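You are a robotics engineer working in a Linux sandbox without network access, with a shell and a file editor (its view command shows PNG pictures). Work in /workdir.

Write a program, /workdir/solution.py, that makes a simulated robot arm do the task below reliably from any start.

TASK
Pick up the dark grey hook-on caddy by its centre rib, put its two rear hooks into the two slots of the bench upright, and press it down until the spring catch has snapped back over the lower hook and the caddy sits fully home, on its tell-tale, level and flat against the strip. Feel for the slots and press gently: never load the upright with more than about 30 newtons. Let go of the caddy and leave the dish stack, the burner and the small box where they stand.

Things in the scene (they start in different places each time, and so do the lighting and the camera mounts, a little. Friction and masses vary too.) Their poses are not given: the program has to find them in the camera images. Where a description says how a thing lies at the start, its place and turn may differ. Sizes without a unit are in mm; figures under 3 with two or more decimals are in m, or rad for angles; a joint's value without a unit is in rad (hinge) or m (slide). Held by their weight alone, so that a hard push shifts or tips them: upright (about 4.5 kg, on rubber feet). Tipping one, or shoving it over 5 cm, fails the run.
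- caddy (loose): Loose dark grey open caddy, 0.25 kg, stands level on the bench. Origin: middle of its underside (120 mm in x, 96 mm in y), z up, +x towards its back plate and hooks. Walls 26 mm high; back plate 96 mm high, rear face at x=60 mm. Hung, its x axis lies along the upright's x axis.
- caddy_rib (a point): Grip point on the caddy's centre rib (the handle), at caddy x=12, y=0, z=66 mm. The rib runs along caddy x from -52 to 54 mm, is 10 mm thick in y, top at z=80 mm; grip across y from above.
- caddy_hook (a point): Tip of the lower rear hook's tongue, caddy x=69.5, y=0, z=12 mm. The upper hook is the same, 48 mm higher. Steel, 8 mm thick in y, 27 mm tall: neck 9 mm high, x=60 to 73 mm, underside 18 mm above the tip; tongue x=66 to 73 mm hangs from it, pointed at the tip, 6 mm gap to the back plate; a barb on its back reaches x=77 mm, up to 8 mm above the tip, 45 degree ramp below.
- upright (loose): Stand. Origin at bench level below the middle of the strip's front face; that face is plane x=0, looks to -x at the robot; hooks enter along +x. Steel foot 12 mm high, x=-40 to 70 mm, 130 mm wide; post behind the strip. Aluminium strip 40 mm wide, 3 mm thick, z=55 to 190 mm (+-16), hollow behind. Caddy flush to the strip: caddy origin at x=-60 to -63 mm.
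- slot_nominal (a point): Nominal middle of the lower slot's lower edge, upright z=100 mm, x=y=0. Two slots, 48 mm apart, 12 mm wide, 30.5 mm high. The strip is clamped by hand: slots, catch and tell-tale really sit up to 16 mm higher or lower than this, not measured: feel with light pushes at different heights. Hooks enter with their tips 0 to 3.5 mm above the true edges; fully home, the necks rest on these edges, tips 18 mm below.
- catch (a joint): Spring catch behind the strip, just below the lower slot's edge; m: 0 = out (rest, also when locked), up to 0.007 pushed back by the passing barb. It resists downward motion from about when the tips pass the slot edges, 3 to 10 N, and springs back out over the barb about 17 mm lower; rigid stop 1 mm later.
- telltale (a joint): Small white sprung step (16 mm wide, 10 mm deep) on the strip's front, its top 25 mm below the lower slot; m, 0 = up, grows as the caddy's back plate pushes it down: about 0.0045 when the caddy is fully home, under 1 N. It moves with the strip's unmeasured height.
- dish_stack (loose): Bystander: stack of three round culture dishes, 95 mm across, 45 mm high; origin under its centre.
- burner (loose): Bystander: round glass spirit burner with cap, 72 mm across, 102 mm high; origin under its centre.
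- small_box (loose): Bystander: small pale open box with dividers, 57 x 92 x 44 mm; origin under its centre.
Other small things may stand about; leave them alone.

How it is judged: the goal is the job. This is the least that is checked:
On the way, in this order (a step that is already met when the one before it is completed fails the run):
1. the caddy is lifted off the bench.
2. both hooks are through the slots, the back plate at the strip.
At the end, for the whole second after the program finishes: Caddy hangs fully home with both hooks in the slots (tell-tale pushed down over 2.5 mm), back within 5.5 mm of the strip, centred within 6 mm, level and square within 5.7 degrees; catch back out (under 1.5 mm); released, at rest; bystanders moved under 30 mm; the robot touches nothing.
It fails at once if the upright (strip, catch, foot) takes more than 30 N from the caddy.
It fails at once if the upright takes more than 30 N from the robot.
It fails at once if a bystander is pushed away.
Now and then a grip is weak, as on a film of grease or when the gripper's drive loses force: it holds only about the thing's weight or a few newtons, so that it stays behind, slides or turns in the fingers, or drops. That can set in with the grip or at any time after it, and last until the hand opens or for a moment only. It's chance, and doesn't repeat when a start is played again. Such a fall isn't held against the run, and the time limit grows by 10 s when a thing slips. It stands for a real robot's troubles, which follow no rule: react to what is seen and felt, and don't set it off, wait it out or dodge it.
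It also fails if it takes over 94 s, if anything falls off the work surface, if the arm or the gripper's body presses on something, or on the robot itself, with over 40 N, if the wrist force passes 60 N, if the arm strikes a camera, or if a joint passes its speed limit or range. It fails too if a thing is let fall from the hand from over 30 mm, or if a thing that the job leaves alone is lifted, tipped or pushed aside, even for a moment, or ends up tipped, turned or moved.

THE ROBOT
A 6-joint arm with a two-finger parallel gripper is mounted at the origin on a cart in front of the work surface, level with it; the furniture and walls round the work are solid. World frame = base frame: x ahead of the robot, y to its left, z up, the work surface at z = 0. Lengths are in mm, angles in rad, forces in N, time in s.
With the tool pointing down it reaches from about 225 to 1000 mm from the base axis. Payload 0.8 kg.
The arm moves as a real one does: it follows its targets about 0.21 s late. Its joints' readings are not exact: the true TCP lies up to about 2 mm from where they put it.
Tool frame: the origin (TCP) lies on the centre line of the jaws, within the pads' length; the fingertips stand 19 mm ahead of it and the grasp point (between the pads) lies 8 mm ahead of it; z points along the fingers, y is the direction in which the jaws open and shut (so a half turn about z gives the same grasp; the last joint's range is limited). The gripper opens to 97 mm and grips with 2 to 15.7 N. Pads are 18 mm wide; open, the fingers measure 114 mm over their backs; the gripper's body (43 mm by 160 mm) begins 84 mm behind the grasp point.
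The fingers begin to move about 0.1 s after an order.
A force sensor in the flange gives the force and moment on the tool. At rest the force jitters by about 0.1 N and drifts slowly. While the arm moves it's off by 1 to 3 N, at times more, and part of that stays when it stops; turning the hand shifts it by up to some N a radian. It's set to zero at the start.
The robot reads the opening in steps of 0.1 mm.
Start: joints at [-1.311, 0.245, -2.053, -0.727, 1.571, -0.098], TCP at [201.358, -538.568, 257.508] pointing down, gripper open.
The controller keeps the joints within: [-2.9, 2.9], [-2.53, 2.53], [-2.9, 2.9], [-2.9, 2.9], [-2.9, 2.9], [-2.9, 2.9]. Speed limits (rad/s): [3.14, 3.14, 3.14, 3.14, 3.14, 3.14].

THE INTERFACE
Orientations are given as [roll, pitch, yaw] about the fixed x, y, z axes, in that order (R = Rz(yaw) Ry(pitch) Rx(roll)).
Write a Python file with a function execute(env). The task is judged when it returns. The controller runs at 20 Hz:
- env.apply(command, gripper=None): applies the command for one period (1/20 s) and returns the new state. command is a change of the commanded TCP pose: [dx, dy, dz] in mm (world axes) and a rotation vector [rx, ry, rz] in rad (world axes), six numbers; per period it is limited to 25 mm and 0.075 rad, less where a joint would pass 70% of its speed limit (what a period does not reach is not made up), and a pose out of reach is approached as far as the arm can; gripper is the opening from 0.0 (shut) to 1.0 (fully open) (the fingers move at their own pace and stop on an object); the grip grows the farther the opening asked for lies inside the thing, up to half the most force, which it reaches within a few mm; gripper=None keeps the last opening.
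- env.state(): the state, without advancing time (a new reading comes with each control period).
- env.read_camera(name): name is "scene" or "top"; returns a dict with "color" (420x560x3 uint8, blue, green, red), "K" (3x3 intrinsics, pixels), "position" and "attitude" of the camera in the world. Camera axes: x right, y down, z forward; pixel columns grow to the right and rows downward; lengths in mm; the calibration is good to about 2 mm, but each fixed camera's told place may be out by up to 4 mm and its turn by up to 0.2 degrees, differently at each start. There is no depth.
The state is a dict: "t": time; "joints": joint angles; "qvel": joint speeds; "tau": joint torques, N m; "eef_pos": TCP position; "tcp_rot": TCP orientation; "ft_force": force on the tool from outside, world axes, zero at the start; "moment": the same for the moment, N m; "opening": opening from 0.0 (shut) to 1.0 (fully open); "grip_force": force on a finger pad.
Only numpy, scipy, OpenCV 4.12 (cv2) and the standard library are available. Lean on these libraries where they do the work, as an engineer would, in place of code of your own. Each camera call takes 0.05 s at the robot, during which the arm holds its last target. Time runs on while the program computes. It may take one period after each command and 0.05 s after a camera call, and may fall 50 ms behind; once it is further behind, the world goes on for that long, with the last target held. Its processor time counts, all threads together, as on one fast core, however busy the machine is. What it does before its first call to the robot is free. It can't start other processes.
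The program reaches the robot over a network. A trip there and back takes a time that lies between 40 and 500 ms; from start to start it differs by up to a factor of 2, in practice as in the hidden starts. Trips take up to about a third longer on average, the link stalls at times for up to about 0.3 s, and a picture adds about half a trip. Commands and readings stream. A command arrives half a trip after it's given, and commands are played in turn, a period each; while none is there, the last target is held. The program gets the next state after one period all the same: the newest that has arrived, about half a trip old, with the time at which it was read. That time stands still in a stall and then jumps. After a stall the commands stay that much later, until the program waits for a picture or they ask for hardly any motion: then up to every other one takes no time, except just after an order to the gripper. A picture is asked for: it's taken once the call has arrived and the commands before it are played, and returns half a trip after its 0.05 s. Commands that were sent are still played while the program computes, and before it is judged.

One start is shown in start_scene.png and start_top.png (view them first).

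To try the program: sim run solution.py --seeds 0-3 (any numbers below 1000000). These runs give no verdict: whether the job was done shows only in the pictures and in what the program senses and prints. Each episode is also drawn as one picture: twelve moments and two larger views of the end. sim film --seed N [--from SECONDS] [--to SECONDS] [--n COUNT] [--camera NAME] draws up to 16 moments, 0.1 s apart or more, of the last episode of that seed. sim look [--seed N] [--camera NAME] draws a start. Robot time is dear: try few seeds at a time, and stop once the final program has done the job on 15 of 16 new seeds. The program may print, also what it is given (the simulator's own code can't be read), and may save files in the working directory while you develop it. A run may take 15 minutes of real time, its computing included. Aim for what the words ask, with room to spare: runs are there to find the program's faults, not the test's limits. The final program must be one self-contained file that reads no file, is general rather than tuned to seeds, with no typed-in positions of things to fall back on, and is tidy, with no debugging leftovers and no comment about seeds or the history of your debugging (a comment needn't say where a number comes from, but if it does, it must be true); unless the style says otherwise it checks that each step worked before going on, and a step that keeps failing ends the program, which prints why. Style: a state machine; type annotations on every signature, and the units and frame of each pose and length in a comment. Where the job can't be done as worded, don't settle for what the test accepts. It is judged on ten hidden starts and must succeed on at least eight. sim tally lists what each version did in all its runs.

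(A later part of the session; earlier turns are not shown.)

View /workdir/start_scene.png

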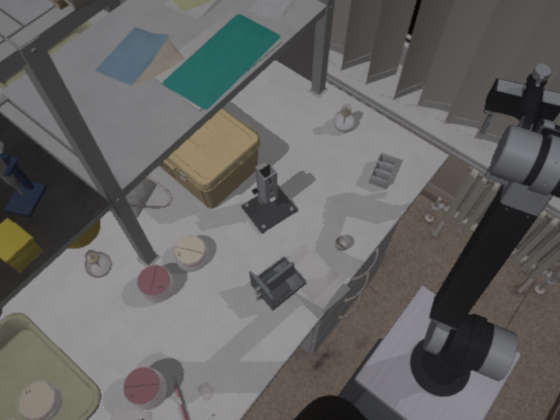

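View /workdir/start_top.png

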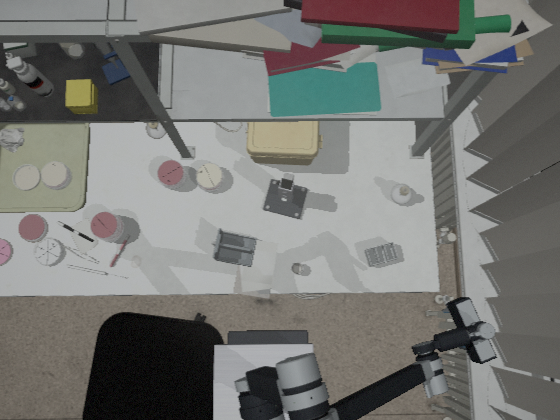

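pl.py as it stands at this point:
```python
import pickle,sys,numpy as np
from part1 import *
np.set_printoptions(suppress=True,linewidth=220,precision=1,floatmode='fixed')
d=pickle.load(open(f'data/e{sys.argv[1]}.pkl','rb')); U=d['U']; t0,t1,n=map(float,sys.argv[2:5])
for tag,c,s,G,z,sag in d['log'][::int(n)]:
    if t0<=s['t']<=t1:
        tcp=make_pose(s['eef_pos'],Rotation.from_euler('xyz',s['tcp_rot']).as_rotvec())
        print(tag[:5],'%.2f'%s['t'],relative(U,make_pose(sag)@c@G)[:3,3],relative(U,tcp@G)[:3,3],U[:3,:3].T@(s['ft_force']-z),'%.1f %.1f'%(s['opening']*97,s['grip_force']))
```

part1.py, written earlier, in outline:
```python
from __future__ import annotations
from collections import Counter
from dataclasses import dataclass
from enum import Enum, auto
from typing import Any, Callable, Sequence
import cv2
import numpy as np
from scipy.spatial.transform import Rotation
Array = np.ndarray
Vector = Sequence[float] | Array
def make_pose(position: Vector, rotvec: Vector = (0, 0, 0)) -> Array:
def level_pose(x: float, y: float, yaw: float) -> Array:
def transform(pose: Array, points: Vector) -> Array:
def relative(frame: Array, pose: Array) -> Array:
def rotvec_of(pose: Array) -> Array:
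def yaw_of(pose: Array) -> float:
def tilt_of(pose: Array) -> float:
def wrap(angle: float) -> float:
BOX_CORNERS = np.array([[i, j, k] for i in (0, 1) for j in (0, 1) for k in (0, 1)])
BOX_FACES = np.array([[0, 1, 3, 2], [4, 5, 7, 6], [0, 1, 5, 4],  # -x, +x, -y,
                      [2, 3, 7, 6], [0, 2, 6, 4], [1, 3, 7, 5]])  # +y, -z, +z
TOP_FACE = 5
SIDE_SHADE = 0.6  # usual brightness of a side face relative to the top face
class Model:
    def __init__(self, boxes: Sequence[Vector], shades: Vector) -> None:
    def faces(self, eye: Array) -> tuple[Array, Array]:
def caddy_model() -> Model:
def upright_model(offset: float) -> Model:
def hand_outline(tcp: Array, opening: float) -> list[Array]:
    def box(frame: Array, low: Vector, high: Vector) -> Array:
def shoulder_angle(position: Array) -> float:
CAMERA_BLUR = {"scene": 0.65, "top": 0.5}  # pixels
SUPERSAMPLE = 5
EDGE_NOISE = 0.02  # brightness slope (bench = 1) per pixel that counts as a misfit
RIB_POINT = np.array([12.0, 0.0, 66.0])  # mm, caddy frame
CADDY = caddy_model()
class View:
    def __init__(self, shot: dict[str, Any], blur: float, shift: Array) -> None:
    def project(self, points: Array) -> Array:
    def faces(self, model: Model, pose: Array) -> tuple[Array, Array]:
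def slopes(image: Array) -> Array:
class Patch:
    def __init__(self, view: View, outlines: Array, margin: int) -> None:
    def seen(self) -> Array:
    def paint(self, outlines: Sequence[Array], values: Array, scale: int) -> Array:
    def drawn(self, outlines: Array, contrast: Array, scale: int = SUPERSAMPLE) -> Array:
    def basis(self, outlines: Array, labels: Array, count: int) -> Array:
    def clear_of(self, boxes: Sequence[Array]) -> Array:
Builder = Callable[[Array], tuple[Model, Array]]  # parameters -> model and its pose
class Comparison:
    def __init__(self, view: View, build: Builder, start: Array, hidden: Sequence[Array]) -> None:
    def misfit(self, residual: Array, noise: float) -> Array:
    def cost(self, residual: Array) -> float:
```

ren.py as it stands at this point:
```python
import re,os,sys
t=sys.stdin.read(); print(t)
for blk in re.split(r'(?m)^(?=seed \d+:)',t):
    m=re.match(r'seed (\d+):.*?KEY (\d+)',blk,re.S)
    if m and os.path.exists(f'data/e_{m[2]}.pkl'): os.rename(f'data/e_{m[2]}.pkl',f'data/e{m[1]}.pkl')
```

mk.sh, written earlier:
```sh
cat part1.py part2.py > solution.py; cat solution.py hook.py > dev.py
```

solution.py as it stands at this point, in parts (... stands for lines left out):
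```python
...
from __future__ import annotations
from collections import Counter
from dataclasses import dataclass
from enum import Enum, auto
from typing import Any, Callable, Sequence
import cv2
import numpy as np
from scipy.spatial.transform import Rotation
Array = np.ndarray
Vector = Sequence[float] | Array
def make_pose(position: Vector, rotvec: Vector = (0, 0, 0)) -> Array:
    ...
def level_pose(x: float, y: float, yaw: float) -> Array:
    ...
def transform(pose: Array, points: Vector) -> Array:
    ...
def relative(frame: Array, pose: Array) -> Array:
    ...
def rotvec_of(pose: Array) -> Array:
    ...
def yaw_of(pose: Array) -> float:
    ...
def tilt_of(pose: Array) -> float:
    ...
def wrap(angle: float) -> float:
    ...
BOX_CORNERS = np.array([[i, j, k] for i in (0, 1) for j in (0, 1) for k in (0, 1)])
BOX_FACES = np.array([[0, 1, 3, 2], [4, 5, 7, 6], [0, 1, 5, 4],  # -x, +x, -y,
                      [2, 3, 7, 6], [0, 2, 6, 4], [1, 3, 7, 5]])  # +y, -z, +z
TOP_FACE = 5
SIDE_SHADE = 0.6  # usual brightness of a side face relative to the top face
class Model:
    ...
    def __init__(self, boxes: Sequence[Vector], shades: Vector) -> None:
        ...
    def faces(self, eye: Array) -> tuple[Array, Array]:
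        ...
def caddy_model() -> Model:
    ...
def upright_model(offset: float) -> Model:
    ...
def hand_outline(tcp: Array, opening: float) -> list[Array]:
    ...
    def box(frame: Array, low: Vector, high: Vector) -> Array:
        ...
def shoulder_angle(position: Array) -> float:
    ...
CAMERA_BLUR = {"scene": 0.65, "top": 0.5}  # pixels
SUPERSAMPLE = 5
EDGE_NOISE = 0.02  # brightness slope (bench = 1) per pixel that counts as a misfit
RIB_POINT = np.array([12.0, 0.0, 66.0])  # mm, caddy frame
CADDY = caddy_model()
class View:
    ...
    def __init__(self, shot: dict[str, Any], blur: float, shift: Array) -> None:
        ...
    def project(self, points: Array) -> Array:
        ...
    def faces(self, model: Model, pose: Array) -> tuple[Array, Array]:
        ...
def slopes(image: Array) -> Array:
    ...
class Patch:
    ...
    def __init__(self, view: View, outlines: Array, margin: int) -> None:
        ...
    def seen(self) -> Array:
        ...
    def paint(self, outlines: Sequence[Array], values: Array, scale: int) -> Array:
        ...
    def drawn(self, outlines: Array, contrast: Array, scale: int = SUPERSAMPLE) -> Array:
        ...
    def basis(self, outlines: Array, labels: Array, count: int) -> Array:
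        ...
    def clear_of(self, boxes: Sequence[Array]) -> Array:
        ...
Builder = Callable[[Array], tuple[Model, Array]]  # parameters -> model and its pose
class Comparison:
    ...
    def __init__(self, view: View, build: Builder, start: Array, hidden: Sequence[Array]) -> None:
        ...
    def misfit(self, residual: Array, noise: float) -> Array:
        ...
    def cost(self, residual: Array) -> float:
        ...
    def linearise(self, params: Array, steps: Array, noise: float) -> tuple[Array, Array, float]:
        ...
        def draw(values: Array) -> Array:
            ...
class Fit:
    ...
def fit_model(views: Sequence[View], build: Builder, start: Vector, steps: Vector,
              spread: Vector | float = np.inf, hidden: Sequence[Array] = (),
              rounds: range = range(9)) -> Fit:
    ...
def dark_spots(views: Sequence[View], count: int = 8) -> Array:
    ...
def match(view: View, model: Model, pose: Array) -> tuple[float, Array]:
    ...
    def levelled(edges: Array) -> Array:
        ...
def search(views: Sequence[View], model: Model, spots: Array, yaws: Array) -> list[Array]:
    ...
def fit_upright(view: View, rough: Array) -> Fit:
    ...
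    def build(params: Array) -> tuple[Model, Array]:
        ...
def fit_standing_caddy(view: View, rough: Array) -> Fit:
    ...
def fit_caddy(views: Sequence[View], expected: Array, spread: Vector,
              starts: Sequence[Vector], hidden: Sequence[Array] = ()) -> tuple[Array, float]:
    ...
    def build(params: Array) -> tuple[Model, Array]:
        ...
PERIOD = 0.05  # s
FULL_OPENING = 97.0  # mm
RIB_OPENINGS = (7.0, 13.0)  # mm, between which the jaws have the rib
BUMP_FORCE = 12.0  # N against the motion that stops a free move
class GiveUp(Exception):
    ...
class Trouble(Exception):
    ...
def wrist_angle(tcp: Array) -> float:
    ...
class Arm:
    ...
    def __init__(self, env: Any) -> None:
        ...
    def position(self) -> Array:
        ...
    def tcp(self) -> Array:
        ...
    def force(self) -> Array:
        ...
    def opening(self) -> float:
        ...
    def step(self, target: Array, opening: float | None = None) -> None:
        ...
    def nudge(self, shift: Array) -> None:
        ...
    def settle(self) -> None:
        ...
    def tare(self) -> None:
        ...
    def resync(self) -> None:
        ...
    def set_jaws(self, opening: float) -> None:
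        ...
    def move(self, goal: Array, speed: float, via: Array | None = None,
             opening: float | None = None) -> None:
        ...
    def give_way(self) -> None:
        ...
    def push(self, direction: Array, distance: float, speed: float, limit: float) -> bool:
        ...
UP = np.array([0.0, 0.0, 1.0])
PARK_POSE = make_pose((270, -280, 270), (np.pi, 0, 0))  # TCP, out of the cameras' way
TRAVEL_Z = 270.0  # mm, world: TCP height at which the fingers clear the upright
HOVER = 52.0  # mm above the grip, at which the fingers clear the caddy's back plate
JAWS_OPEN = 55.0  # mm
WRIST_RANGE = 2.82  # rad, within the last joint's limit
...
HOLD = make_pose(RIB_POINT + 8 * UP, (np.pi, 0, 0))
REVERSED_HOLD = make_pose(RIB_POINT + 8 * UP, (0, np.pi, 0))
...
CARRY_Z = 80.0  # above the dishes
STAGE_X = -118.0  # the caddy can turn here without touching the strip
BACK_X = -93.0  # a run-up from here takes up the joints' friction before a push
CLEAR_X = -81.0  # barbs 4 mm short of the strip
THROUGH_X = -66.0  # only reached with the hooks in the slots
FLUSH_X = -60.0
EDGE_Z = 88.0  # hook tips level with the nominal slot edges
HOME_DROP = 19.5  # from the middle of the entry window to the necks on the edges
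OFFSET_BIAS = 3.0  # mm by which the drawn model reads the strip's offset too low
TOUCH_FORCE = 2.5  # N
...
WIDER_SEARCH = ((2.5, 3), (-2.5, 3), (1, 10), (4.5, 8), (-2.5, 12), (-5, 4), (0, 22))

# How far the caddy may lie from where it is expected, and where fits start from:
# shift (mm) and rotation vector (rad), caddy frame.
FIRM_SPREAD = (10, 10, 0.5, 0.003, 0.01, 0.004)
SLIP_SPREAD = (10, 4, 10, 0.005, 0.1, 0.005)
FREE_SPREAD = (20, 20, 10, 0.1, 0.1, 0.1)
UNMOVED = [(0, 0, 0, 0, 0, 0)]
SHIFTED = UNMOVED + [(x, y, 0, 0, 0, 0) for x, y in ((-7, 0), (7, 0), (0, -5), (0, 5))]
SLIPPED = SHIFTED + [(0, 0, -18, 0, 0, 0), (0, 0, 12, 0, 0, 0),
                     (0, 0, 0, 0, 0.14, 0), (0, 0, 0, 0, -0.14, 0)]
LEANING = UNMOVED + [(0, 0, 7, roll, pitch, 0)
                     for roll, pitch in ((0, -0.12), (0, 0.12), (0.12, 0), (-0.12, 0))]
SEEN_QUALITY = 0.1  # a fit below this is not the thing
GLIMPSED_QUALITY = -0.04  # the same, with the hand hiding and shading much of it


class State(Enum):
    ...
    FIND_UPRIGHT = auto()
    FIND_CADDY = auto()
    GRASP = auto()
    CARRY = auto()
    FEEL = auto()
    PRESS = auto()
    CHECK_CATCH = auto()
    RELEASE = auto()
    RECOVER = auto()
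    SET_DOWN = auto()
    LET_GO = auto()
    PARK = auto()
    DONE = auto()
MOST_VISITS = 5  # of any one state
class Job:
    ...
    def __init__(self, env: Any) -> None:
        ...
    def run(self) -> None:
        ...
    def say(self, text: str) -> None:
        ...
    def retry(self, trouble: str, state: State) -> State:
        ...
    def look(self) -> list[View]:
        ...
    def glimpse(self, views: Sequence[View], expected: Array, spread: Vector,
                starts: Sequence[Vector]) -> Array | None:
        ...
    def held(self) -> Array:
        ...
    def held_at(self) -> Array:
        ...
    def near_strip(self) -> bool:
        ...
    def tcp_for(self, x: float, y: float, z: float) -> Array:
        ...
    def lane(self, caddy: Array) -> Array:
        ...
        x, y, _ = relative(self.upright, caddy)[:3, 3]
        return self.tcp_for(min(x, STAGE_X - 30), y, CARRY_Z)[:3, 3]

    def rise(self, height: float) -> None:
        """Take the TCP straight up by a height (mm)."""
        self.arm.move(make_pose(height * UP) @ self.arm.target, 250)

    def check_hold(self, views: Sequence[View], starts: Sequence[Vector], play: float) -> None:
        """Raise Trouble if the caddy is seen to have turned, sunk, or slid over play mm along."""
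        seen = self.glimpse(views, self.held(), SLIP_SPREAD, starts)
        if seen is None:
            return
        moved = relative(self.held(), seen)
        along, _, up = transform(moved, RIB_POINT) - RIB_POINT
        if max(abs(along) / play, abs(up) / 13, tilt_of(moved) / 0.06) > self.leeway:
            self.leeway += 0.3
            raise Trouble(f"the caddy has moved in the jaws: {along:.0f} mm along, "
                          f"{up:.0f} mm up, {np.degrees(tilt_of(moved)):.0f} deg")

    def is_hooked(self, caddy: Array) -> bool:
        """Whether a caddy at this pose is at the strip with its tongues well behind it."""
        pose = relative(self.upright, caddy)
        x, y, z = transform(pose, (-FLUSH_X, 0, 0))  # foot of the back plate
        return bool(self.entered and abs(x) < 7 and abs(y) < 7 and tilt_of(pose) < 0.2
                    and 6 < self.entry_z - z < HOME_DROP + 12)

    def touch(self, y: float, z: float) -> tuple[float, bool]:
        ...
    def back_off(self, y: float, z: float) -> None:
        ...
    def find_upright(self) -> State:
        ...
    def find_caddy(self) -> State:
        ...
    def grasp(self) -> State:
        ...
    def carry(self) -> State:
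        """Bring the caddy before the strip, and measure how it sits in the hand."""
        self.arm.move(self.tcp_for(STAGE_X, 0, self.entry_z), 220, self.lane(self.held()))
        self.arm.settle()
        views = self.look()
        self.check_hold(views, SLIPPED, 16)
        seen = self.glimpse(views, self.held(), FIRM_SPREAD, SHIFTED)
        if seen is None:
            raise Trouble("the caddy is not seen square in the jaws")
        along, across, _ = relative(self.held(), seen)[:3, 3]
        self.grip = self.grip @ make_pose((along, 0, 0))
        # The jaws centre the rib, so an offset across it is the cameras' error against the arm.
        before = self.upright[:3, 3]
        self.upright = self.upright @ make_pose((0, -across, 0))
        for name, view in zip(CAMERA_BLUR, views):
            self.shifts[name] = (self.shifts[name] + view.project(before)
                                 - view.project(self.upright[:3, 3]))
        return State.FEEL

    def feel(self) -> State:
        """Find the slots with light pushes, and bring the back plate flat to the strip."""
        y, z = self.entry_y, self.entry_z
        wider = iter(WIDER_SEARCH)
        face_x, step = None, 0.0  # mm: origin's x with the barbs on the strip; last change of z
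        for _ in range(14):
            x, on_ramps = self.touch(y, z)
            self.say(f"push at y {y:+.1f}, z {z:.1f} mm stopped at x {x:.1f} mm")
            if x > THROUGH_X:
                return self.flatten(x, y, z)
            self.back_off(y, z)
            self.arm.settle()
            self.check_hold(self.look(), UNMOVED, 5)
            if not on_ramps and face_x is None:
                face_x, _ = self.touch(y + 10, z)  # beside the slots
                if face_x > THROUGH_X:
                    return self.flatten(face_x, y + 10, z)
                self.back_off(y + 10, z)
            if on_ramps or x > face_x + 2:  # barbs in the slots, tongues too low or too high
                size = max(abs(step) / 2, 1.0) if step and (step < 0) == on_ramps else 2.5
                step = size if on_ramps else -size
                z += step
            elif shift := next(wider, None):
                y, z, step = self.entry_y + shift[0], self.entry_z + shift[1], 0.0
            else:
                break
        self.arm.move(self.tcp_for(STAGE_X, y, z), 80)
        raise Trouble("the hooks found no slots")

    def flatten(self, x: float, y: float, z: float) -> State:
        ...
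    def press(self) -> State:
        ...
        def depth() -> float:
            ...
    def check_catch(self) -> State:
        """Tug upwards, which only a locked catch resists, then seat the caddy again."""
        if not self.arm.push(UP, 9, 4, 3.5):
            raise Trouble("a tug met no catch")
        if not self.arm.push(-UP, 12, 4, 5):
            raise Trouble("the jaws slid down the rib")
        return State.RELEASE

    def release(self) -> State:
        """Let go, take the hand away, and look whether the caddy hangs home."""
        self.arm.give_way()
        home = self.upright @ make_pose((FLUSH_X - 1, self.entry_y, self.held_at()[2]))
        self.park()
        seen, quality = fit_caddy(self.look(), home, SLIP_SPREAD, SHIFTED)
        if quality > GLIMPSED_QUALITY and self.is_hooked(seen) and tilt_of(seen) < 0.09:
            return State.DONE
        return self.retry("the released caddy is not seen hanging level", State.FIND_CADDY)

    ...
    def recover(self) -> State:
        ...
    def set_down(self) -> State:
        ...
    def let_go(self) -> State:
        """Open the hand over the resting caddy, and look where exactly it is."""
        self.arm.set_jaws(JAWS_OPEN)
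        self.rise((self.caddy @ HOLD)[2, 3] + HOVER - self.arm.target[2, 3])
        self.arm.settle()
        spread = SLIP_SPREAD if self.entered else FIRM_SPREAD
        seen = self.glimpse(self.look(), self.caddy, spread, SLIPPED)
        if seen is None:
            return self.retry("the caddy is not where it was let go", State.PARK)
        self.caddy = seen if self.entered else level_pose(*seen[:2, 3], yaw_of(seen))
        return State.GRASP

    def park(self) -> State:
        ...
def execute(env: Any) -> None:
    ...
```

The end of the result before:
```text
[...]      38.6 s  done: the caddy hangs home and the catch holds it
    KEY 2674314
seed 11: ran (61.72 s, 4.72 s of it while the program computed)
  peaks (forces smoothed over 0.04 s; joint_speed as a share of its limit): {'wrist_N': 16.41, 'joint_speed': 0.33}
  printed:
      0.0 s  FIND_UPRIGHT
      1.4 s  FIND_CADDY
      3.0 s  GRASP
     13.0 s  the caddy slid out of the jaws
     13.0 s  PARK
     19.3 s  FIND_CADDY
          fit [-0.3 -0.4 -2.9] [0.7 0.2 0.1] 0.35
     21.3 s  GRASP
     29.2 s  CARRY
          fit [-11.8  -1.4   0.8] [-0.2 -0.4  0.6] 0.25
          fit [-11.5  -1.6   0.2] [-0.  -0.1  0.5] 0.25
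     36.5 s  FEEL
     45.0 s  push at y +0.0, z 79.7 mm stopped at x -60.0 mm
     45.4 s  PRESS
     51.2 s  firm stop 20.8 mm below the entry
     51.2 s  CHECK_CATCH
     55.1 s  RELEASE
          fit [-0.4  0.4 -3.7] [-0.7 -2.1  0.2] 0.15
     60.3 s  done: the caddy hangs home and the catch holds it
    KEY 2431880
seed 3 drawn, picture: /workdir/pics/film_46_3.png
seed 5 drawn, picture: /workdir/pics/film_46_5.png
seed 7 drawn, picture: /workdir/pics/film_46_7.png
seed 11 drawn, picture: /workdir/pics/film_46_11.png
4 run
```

```bash
cd /workdir; python3 pl.py 5 24 35 4; python3 - <<'E'
from part1 import *
import pickle
row=[[],[]]
for sd in (3,5,7,11):
    d=pickle.load(open(f'data/e{sd}.pkl','rb'))
    for i,p in enumerate(d['pics'][-2:]):
        v=View(p[1],.5,d['shifts'][p[0]]); x,y=v.project(transform(d['U'],(-30,0,100))).astype(int); c=p[1]['color'][y-42:y+42,x-42:x+42]
        row[i].append(cv2.resize(((c/c.max())**.7*255).astype(np.uint8),None,fx=5,fy=5,interpolation=cv2.INTER_CUBIC))
cv2.imwrite('z.png',np.vstack([np.hstack(r) for r in row]))
E
```

View /workdir/z.png

View /workdir/pics/film_46_11.png

```text
FEEL 24.10 [-60.0  -0.0  74.4] [-60.9   0.0  74.3] [-0.1 -1.1 -0.5] 10.0 7.8
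FEEL 24.31 [-59.2  -0.0  74.4] [-60.1   0.1  74.3] [-0.2 -1.0 -0.2] 10.0 7.8
FEEL 24.52 [-58.4  -0.0  74.4] [-60.1   0.1  73.9] [-2.8 -0.8  0.1] 10.0 7.8
FEEL 24.72 [-58.2  -0.0  74.4] [-60.0  -0.0  73.5] [-5.3  0.4  0.7] 10.0 7.9
FEEL 24.93 [-58.2  -0.0  74.4] [-60.0  -0.0  73.3] [-5.8  0.3  0.4] 10.0 7.9
FEEL 25.12 [-58.2  -0.0  74.4] [-60.0  -0.0  73.2] [-5.9  0.2  0.9] 10.0 7.9
FEEL 25.30 [-59.7   0.0  74.4] [-60.0  -0.1  73.2] [-5.8 -0.0  0.9] 10.0 7.9
PRESS 25.49 [-62.1   0.0  74.4] [-60.0  -0.0  73.2] [-5.8  0.1  0.8] 10.0 7.9
PRESS 25.73 [-62.1   0.0  73.5] [-60.0  -0.1  73.2] [-5.8  0.3  0.8] 10.0 7.9
PRESS 25.92 [-62.1   0.0  72.6] [-60.0  -0.0  73.2] [-7.1  0.3 -0.4] 10.0 7.9
PRESS 26.12 [-62.1   0.0  71.7] [-59.9  -0.0  73.3] [-5.7 -0.0 -1.8] 10.0 7.9
PRESS 26.31 [-62.1   0.0  70.8] [-59.7  -0.0  72.9] [-7.5  0.2  0.8] 10.0 7.9
PRESS 26.52 [-62.1   0.0  69.9] [-59.7  -0.1  72.1] [-8.3  0.5  3.1] 10.0 7.9
PRESS 26.71 [-62.1   0.0  69.0] [-59.6  -0.1  71.6] [-11.5   0.3   8.3] 10.1 7.9
PRESS 26.92 [-62.1   0.0  68.1] [-59.6  -0.1  70.7] [-10.8   0.8   7.0] 10.1 7.9
PRESS 27.11 [-62.1   0.0  67.2] [-59.6  -0.1  69.9] [-10.5   0.3   7.6] 10.1 7.9
PRESS 27.31 [-62.1   0.0  66.3] [-59.6  -0.1  69.0] [-11.4   0.1   8.3] 10.1 7.9
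PRESS 27.45 [-62.1   0.0  65.4] [-59.6  -0.1  68.4] [-11.5   0.2   8.4] 10.1 7.9
PRESS 27.72 [-62.1   0.0  65.0] [-59.6  -0.1  67.1] [-10.1  -0.3   5.3] 10.0 7.9
PRESS 27.89 [-62.1   0.0  64.1] [-59.7  -0.1  66.6] [-9.3 -0.0  4.2] 10.0 7.9
PRESS 28.12 [-62.1   0.0  63.2] [-59.9  -0.1  65.6] [-8.4 -0.2  2.5] 10.0 7.8
PRESS 28.31 [-62.1   0.0  62.3] [-60.1  -0.1  64.5] [-7.1 -0.1  1.0] 10.0 7.8
PRESS 28.51 [-62.1   0.0  61.4] [-60.1  -0.1  63.6] [-7.7 -0.3  1.7] 10.0 7.8
PRESS 28.71 [-62.1   0.0  60.5] [-60.1  -0.1  62.7] [-7.8  0.0  1.7] 10.0 7.8
PRESS 28.92 [-62.1   0.0  59.6] [-60.6  -0.1  61.4] [-7.0 -0.3 -0.6] 10.0 7.9
PRESS 29.12 [-62.1   0.0  58.8] [-60.5  -0.1  60.4] [-6.8  0.1 -1.1] 10.0 7.9
PRESS 29.31 [-62.1   0.0  58.1] [-60.3  -0.1  59.8] [-7.3  0.2  0.1] 10.0 7.9
PRESS 29.52 [-62.1   0.0  57.4] [-60.0  -0.1  59.1] [-6.8  0.1 -0.0] 10.0 7.9
PRESS 29.72 [-62.1   0.0  56.7] [-59.8  -0.1  58.6] [-8.0 -0.3  1.7] 10.0 7.9
PRESS 29.92 [-62.1   0.0  56.0] [-59.7  -0.1  58.1] [-8.6 -0.4  2.5] 10.0 7.8
PRESS 30.10 [-62.1   0.0  55.3] [-59.7  -0.1  57.4] [-8.2  0.0  2.9] 10.0 7.8
PRESS 30.32 [-62.1   0.0  54.6] [-59.5  -0.1  56.7] [-8.0 -0.1  3.0] 10.0 7.8
PRESS 30.52 [-62.1   0.0  53.9] [-59.2  -0.1  56.3] [-7.7  0.0  3.6] 10.0 7.9
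PRESS 30.71 [-62.1   0.0  53.2] [-58.9  -0.0  55.9] [-10.2   0.6   8.3] 10.0 7.9
CHECK 30.92 [-62.1   0.0  54.4] [-58.7   0.1  55.8] [-12.9   1.2  12.7] 10.0 7.8
CHECK 31.12 [-62.1   0.0  56.0] [-58.6   0.1  55.7] [-12.7   1.3  12.8] 10.0 7.8
CHECK 31.29 [-62.1   0.0  57.6] [-58.6   0.1  55.7] [-12.6   1.2  13.1] 10.0 7.8
CHECK 31.52 [-62.1   0.0  59.2] [-59.0  -0.0  55.5] [-6.9  0.2 12.3] 10.0 7.8
CHECK 31.72 [-62.1   0.0  60.8] [-60.2  -0.1  55.6] [-1.8 -0.7  2.9] 10.0 7.8
CHECK 31.89 [-62.1   0.0  61.8] [-60.6  -0.1  58.0] [ 0.6 -0.6 -2.1] 10.0 7.8
CHECK 32.12 [-62.1   0.0  62.4] [-60.1  -0.1  61.0] [ 8.0  0.1 -9.0] 10.0 7.9
CHECK 32.32 [-62.1   0.0  60.8] [-60.1  -0.1  62.1] [ 6.2 -0.1 -5.5] 10.0 7.8
CHECK 32.51 [-62.1   0.0  59.2] [-60.1  -0.1  62.2] [ 5.9 -0.7 -5.2] 10.0 7.8
CHECK 32.72 [-62.1   0.0  57.6] [-59.9  -0.1  62.3] [ 2.0 -0.3 -4.9] 10.0 7.9
CHECK 32.91 [-62.1   0.0  56.0] [-59.7  -0.1  61.3] [ 1.3 -0.2 -1.8] 10.0 7.8
CHECK 33.12 [-62.1   0.0  55.2] [-59.8  -0.2  58.3] [ 2.2 -0.0  0.5] 10.0 7.8
CHECK 33.31 [-62.1   0.0  54.4] [-60.8  -0.3  56.4] [1.2 0.3 2.8] 10.0 7.8
CHECK 33.52 [-62.1   0.0  53.6] [-61.4  -0.3  54.9] [ 0.4 -0.1  2.6] 10.0 7.9
CHECK 33.72 [-62.1   0.0  52.8] [-61.6  -0.3  54.1] [-1.4 -0.4  6.2] 10.0 7.8
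RELEA 33.92 [-61.8  -0.3  54.0] [-61.5  -0.2  53.7] [-5.0  0.4 12.6] 10.0 7.9
RELEA 34.11 [-61.8  -0.3  54.0] [-61.5  -0.4  53.5] [1.9 0.2 2.5] 14.0 0.0
RELEA 34.32 [-61.8  -0.3  54.0] [-62.2  -0.4  53.1] [0.8 0.0 2.3] 43.2 0.0
RELEA 34.52 [-61.8  -0.3  55.3] [-62.5  -0.5  52.9] [0.8 0.0 2.0] 54.8 0.0
RELEA 34.70 [-61.8  -0.3  80.6] [-62.8  -0.8  52.7] [0.6 0.4 2.2] 54.9 0.0
RELEA 34.92 [-61.8  -0.3 124.6] [-66.4  -0.9  61.7] [ 1.2 -0.2  1.0] 55.1 0.0
```

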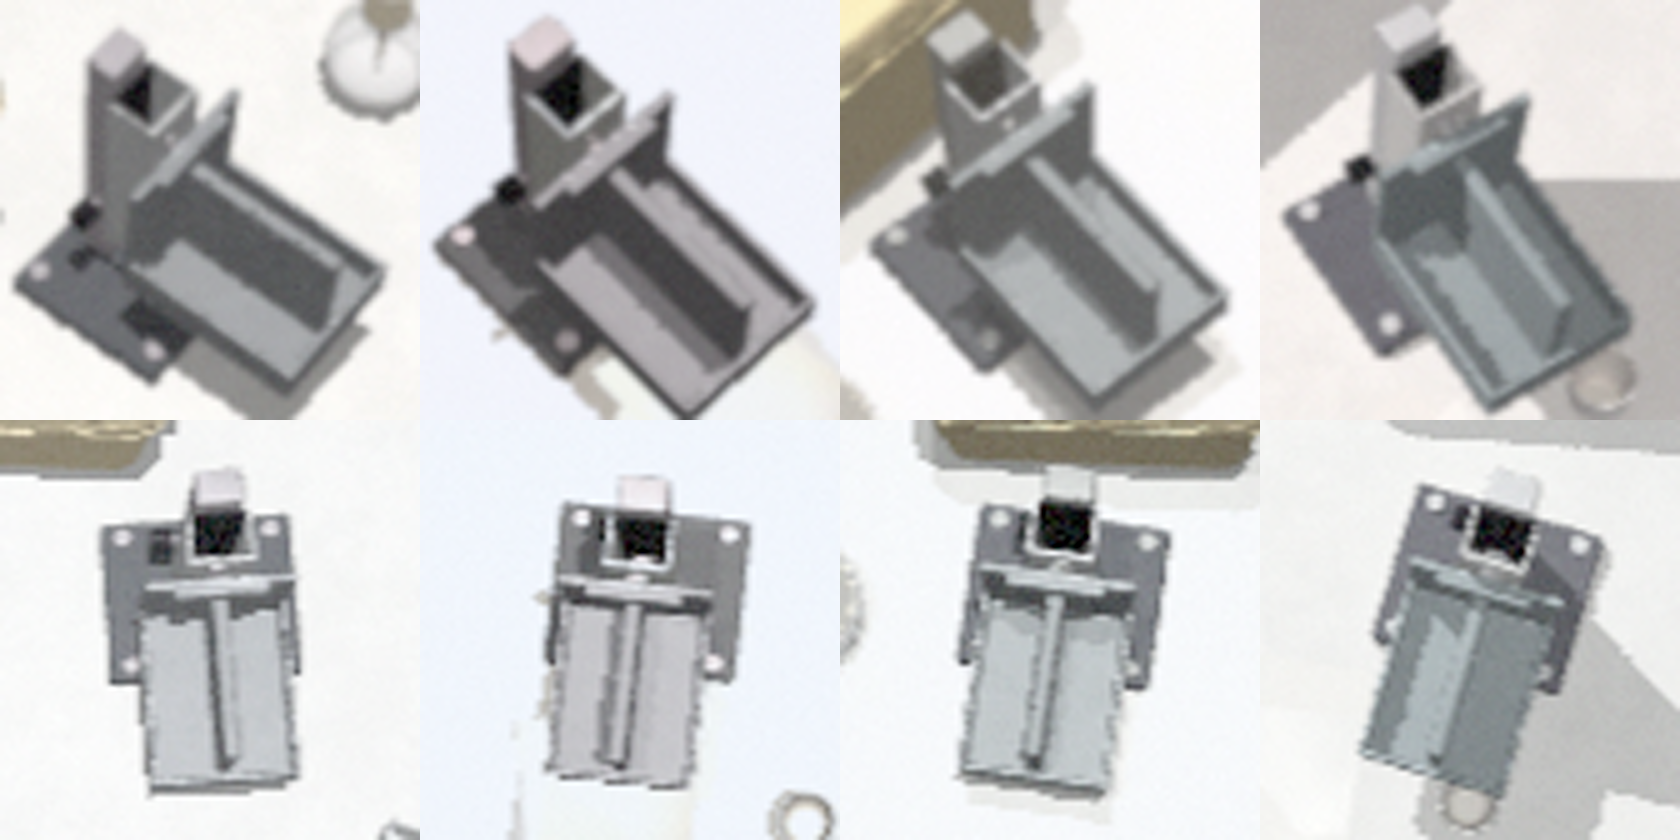

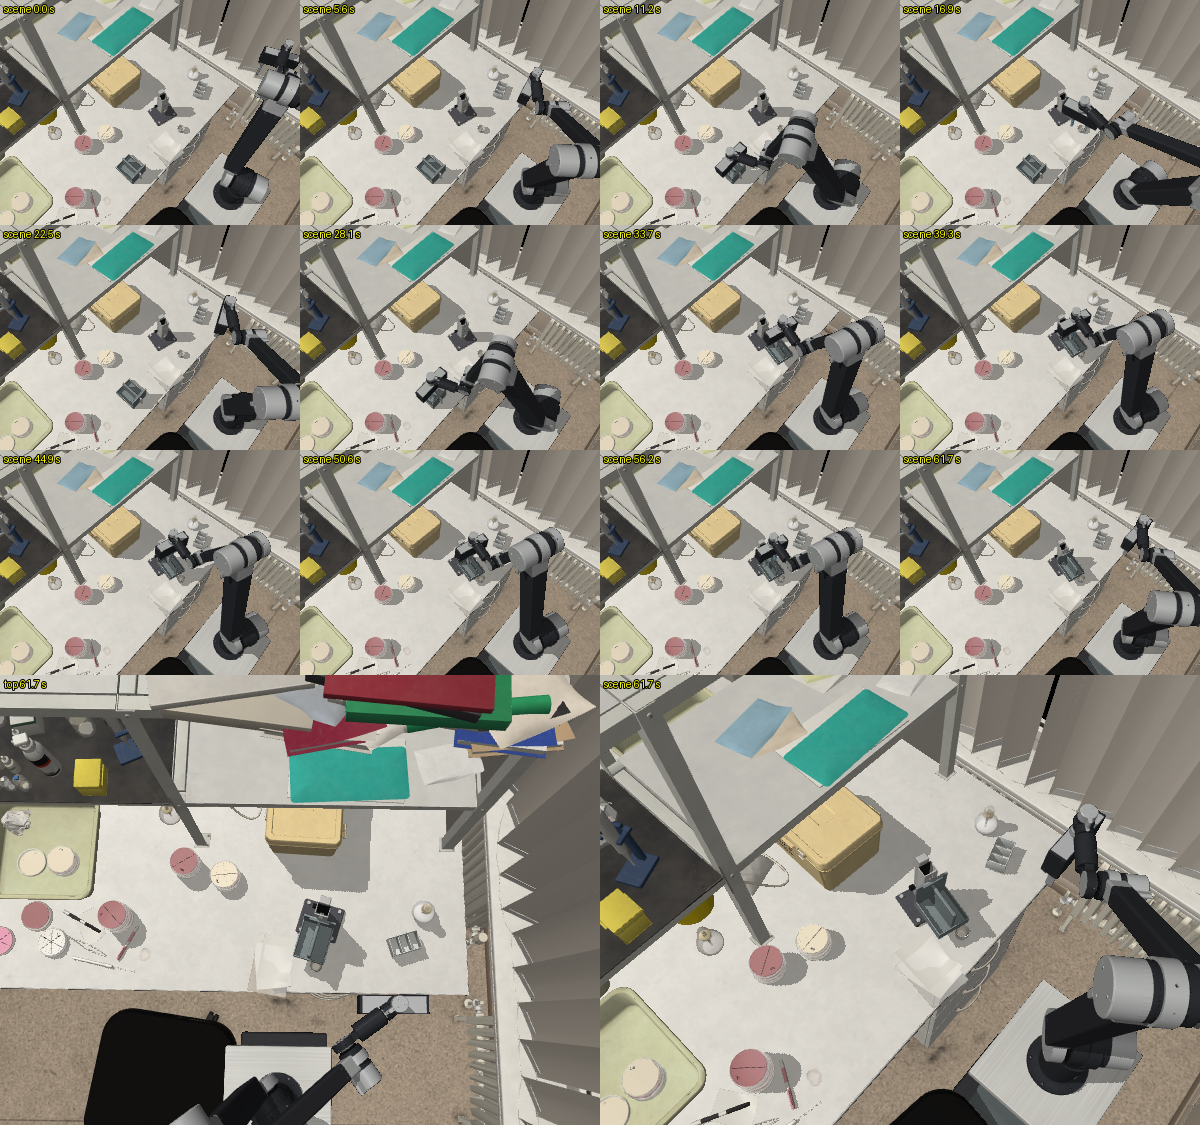

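```bash
cd /workdir; python3 - <<'E'
s=open('part2.py').read()
def rep(a,b):
    global s
    assert s.count(a)==1,a
    s=s.replace(a,b)
rep('''SHIFTED = UNMOVED + [(x, y, 0, 0, 0, 0) for x, y in ((-7, 0), (7, 0), (0, -5), (0, 5))]
SLIPPED = SHIFTED + [(0, 0, -18, 0, 0, 0), (0, 0, 12, 0, 0, 0),
                     (0, 0, 0, 0, 0.14, 0), (0, 0, 0, 0, -0.14, 0)]
''','''SHIFTED = [(x, y, 0, 0, 0, 0) for x in (-9, 0, 9) for y in (-6, 0, 6)]
SLIPPED = UNMOVED + [(-8, 0, 0, 0, 0, 0), (8, 0, 0, 0, 0, 0), (0, 0, -18, 0, 0, 0),
                     (0, 0, 12, 0, 0, 0), (0, 0, 0, 0, 0.14, 0), (0, 0, 0, 0, -0.14, 0)]
''')
a=s.index("    def check_hold("); b=s.index("    def is_hooked")
s=s[:a]+'''    def check_hold(self, views: Sequence[View], near: Array, play: float) -> None:
        """Raise Trouble if the caddy, sought near a pose, has turned, sunk, or slid play mm."""
        seen = self.glimpse(views, near, SLIP_SPREAD, SLIPPED)
        if seen is None:
            return
        moved = relative(self.held(), seen)
        along, _, up = transform(moved, RIB_POINT) - RIB_POINT
        if max(abs(along) / play, abs(up) / 13, tilt_of(moved) / 0.06) > self.leeway:
            self.leeway += 0.3
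            raise Trouble(f"the caddy has moved in the jaws: {along:.0f} mm along, "
                          f"{up:.0f} mm up, {np.degrees(tilt_of(moved)):.0f} deg")

'''+s[b:]
rep('''        self.check_hold(views, SLIPPED, 16)
''','')
rep('''        along, across, _ = relative(self.held(), seen)[:3, 3]
''','''        self.check_hold(views, seen, 19)
        along, across, _ = relative(self.held(), seen)[:3, 3]
''')
rep("self.check_hold(self.look(), UNMOVED, 5)","self.check_hold(self.look(), self.held(), 5)")
rep("HOME_DROP + 12)","HOME_DROP + 20)")
rep("push(UP, 9, 4, 3.5)","push(UP, 10, 4, 3.5)")
rep("home, SLIP_SPREAD, SHIFTED)","home, SLIP_SPREAD, SLIPPED)")
rep('''        spread = SLIP_SPREAD if self.entered else FIRM_SPREAD
        seen = self.glimpse(self.look(), self.caddy, spread, SLIPPED)
''','''        spread, starts = (SLIP_SPREAD, SLIPPED) if self.entered else (FIRM_SPREAD, SHIFTED)
        seen = self.glimpse(self.look(), self.caddy, spread, starts)
''')
open('part2.py','w').write(s)
E
sh mk.sh
cat > fault.py <<'E'

def FAULT(cur,j,g):
    t=j.arm.state['t']
    if g is not None and g>0.3 and 'on' in cur: cur['done']=1
    if cur.get('done'): return g
    if 'on' not in cur and j.arm.holding and TRIG(cur,j): cur['on']=t; print('   >>> FAULT',t)
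    if 'on' in cur:
        if t-cur['on']>DUR: cur['done']=1; return 0.0
        return OPEN/97
    return g
E
mkf(){ cat dev.py fault.py > $1.py; echo "TRIG=lambda cur,j: $2
DUR=$3; OPEN=$4" >> $1.py; }
mkf fa "cur['tag']=='FEEL' and j.held_at()[0]>-80" 0.5 16
mkf fb "cur['tag']=='PRESS'" 99 9.7
mkf fc "cur['tag']=='PRESS' and j.entry_z-j.held_at()[2]>5" 99 9.7
mkf fd "cur['tag']=='CARRY'" 99 9.7
i=8; for f in fa fb fc fd; do sim run $f.py --seeds $i | python3 ren.py; i=$((i+1)); [ $i = 11 ] && i=12; done
```

```text
seed 8: ran (30.58 s, 8.28 s of it while the program computed)
  peaks (forces smoothed over 0.04 s; joint_speed as a share of its limit): {'wrist_N': 4.7, 'joint_speed': 0.34}
  printed:
      0.0 s  FIND_UPRIGHT
      1.3 s  FIND_CADDY
      2.7 s  GRASP
      9.7 s  CARRY
          fit [-0.5  0.3  0.1] [-0.   0.4  0.2] 0.09
          fit [ 1.1 -0.  -1. ] [-0.   1.2  0.1] 0.09
     14.3 s  FEEL
       >>> FAULT 16.6417
     17.6 s  the caddy slid out of the jaws
     17.6 s  PARK
     21.7 s  FIND_CADDY
          fit [  3.   -1.4 -12.4] [-4.9  5.1  0.2] -0.11
     23.6 s  no caddy is seen standing or hanging
     23.6 s  FIND_CADDY
          fit [ 3.  -1.7 -6.1] [-4.8  3.6  1.7] -0.13
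     25.5 s  no caddy is seen standing or hanging
     25.5 s  FIND_CADDY
          fit [ 5.4  1.  -1.4] [ 1.6  3.7 -3.5] -0.11
     27.3 s  no caddy is seen standing or hanging
     27.3 s  FIND_CADDY
          fit [ 6.1 -3.9 -3.6] [-5.1  3.7  2.5] -0.12
     29.2 s  no caddy is seen standing or hanging
     29.2 s  giving up: FIND_CADDY came up too often; last trouble: no caddy is seen standing or hanging
    KEY 2400952
seed 8 drawn, picture: /workdir/pics/film_47_8.png
1 run

seed 9: ran (43.28 s, 3.71 s of it while the program computed)
  peaks (forces smoothed over 0.04 s; joint_speed as a share of its limit): {'wrist_N': 16.28, 'joint_speed': 0.22}
  printed:
      0.0 s  FIND_UPRIGHT
      1.3 s  FIND_CADDY
      2.7 s  GRASP
     11.7 s  CARRY
          fit [ 0.6  3.2 -0.1] [-0.1 -0.5  0.4] 0.21
          fit [ 0.  -0.3 -0.7] [-0.1 -0.2  0.3] 0.22
     18.9 s  FEEL
     27.0 s  push at y +0.0, z 96.8 mm stopped at x -59.7 mm
     27.4 s  PRESS
       >>> FAULT 27.4167
     33.0 s  firm stop 19.5 mm below the entry
     33.0 s  CHECK_CATCH
     37.1 s  RELEASE
          fit [-1.  -1.1 -4.2] [-0.1 -1.9  0.2] 0.2
     41.9 s  done: the caddy hangs home and the catch holds it
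    KEY 2375146
seed 9 drawn, picture: /workdir/pics/film_48_9.png
1 run

seed 10: ran (41.03 s, 3.61 s of it while the program computed)
  peaks (forces smoothed over 0.04 s; joint_speed as a share of its limit): {'wrist_N': 15.89, 'joint_speed': 0.36}
  printed:
      0.0 s  FIND_UPRIGHT
      1.4 s  FIND_CADDY
      3.1 s  GRASP
     10.3 s  CARRY
          fit [-2.8  3.2 -0.2] [ 0.  -0.2  0.1] 0.2
          fit [ 1.  -0.6 -2.3] [ 0.1  0.7 -0.1] 0.21
     15.6 s  FEEL
     23.9 s  push at y +0.0, z 90.9 mm stopped at x -59.7 mm
     24.3 s  PRESS
       >>> FAULT 26.425
     30.5 s  firm stop 20.3 mm below the entry
     30.5 s  CHECK_CATCH
     34.3 s  RELEASE
          fit [-1.7  1.7 -1.5] [ 0.3 -1.6  0.4] 0.14
     39.6 s  done: the caddy hangs home and the catch holds it
    KEY 2536395
seed 10 drawn, picture: /workdir/pics/film_49_10.png
1 run

seed 12: ran (41.47 s, 3.7 s of it while the program computed)
  peaks (forces smoothed over 0.04 s; joint_speed as a share of its limit): {'wrist_N': 17.8, 'joint_speed': 0.35}
  printed:
      0.0 s  FIND_UPRIGHT
      1.5 s  FIND_CADDY
      3.2 s  GRASP
     10.8 s  CARRY
       >>> FAULT 10.7667
          fit [-0.5  1.4  0.4] [ 0.  -0.3  0. ] 0.19
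          fit [-1.1  0.4  2.8] [ 0.1 -0.9  0. ] 0.19
     15.8 s  FEEL
     23.9 s  push at y +0.0, z 84.5 mm stopped at x -59.9 mm
     24.3 s  PRESS
     29.9 s  firm stop 19.1 mm below the entry
     29.9 s  CHECK_CATCH
     34.1 s  RELEASE
          fit [-2.3  0.9 -0.3] [ 0.3 -2.   0.1] 0.23
     40.1 s  done: the caddy hangs home and the catch holds it
    KEY 2468230
seed 12 drawn, picture: /workdir/pics/film_50_12.png
1 run
```

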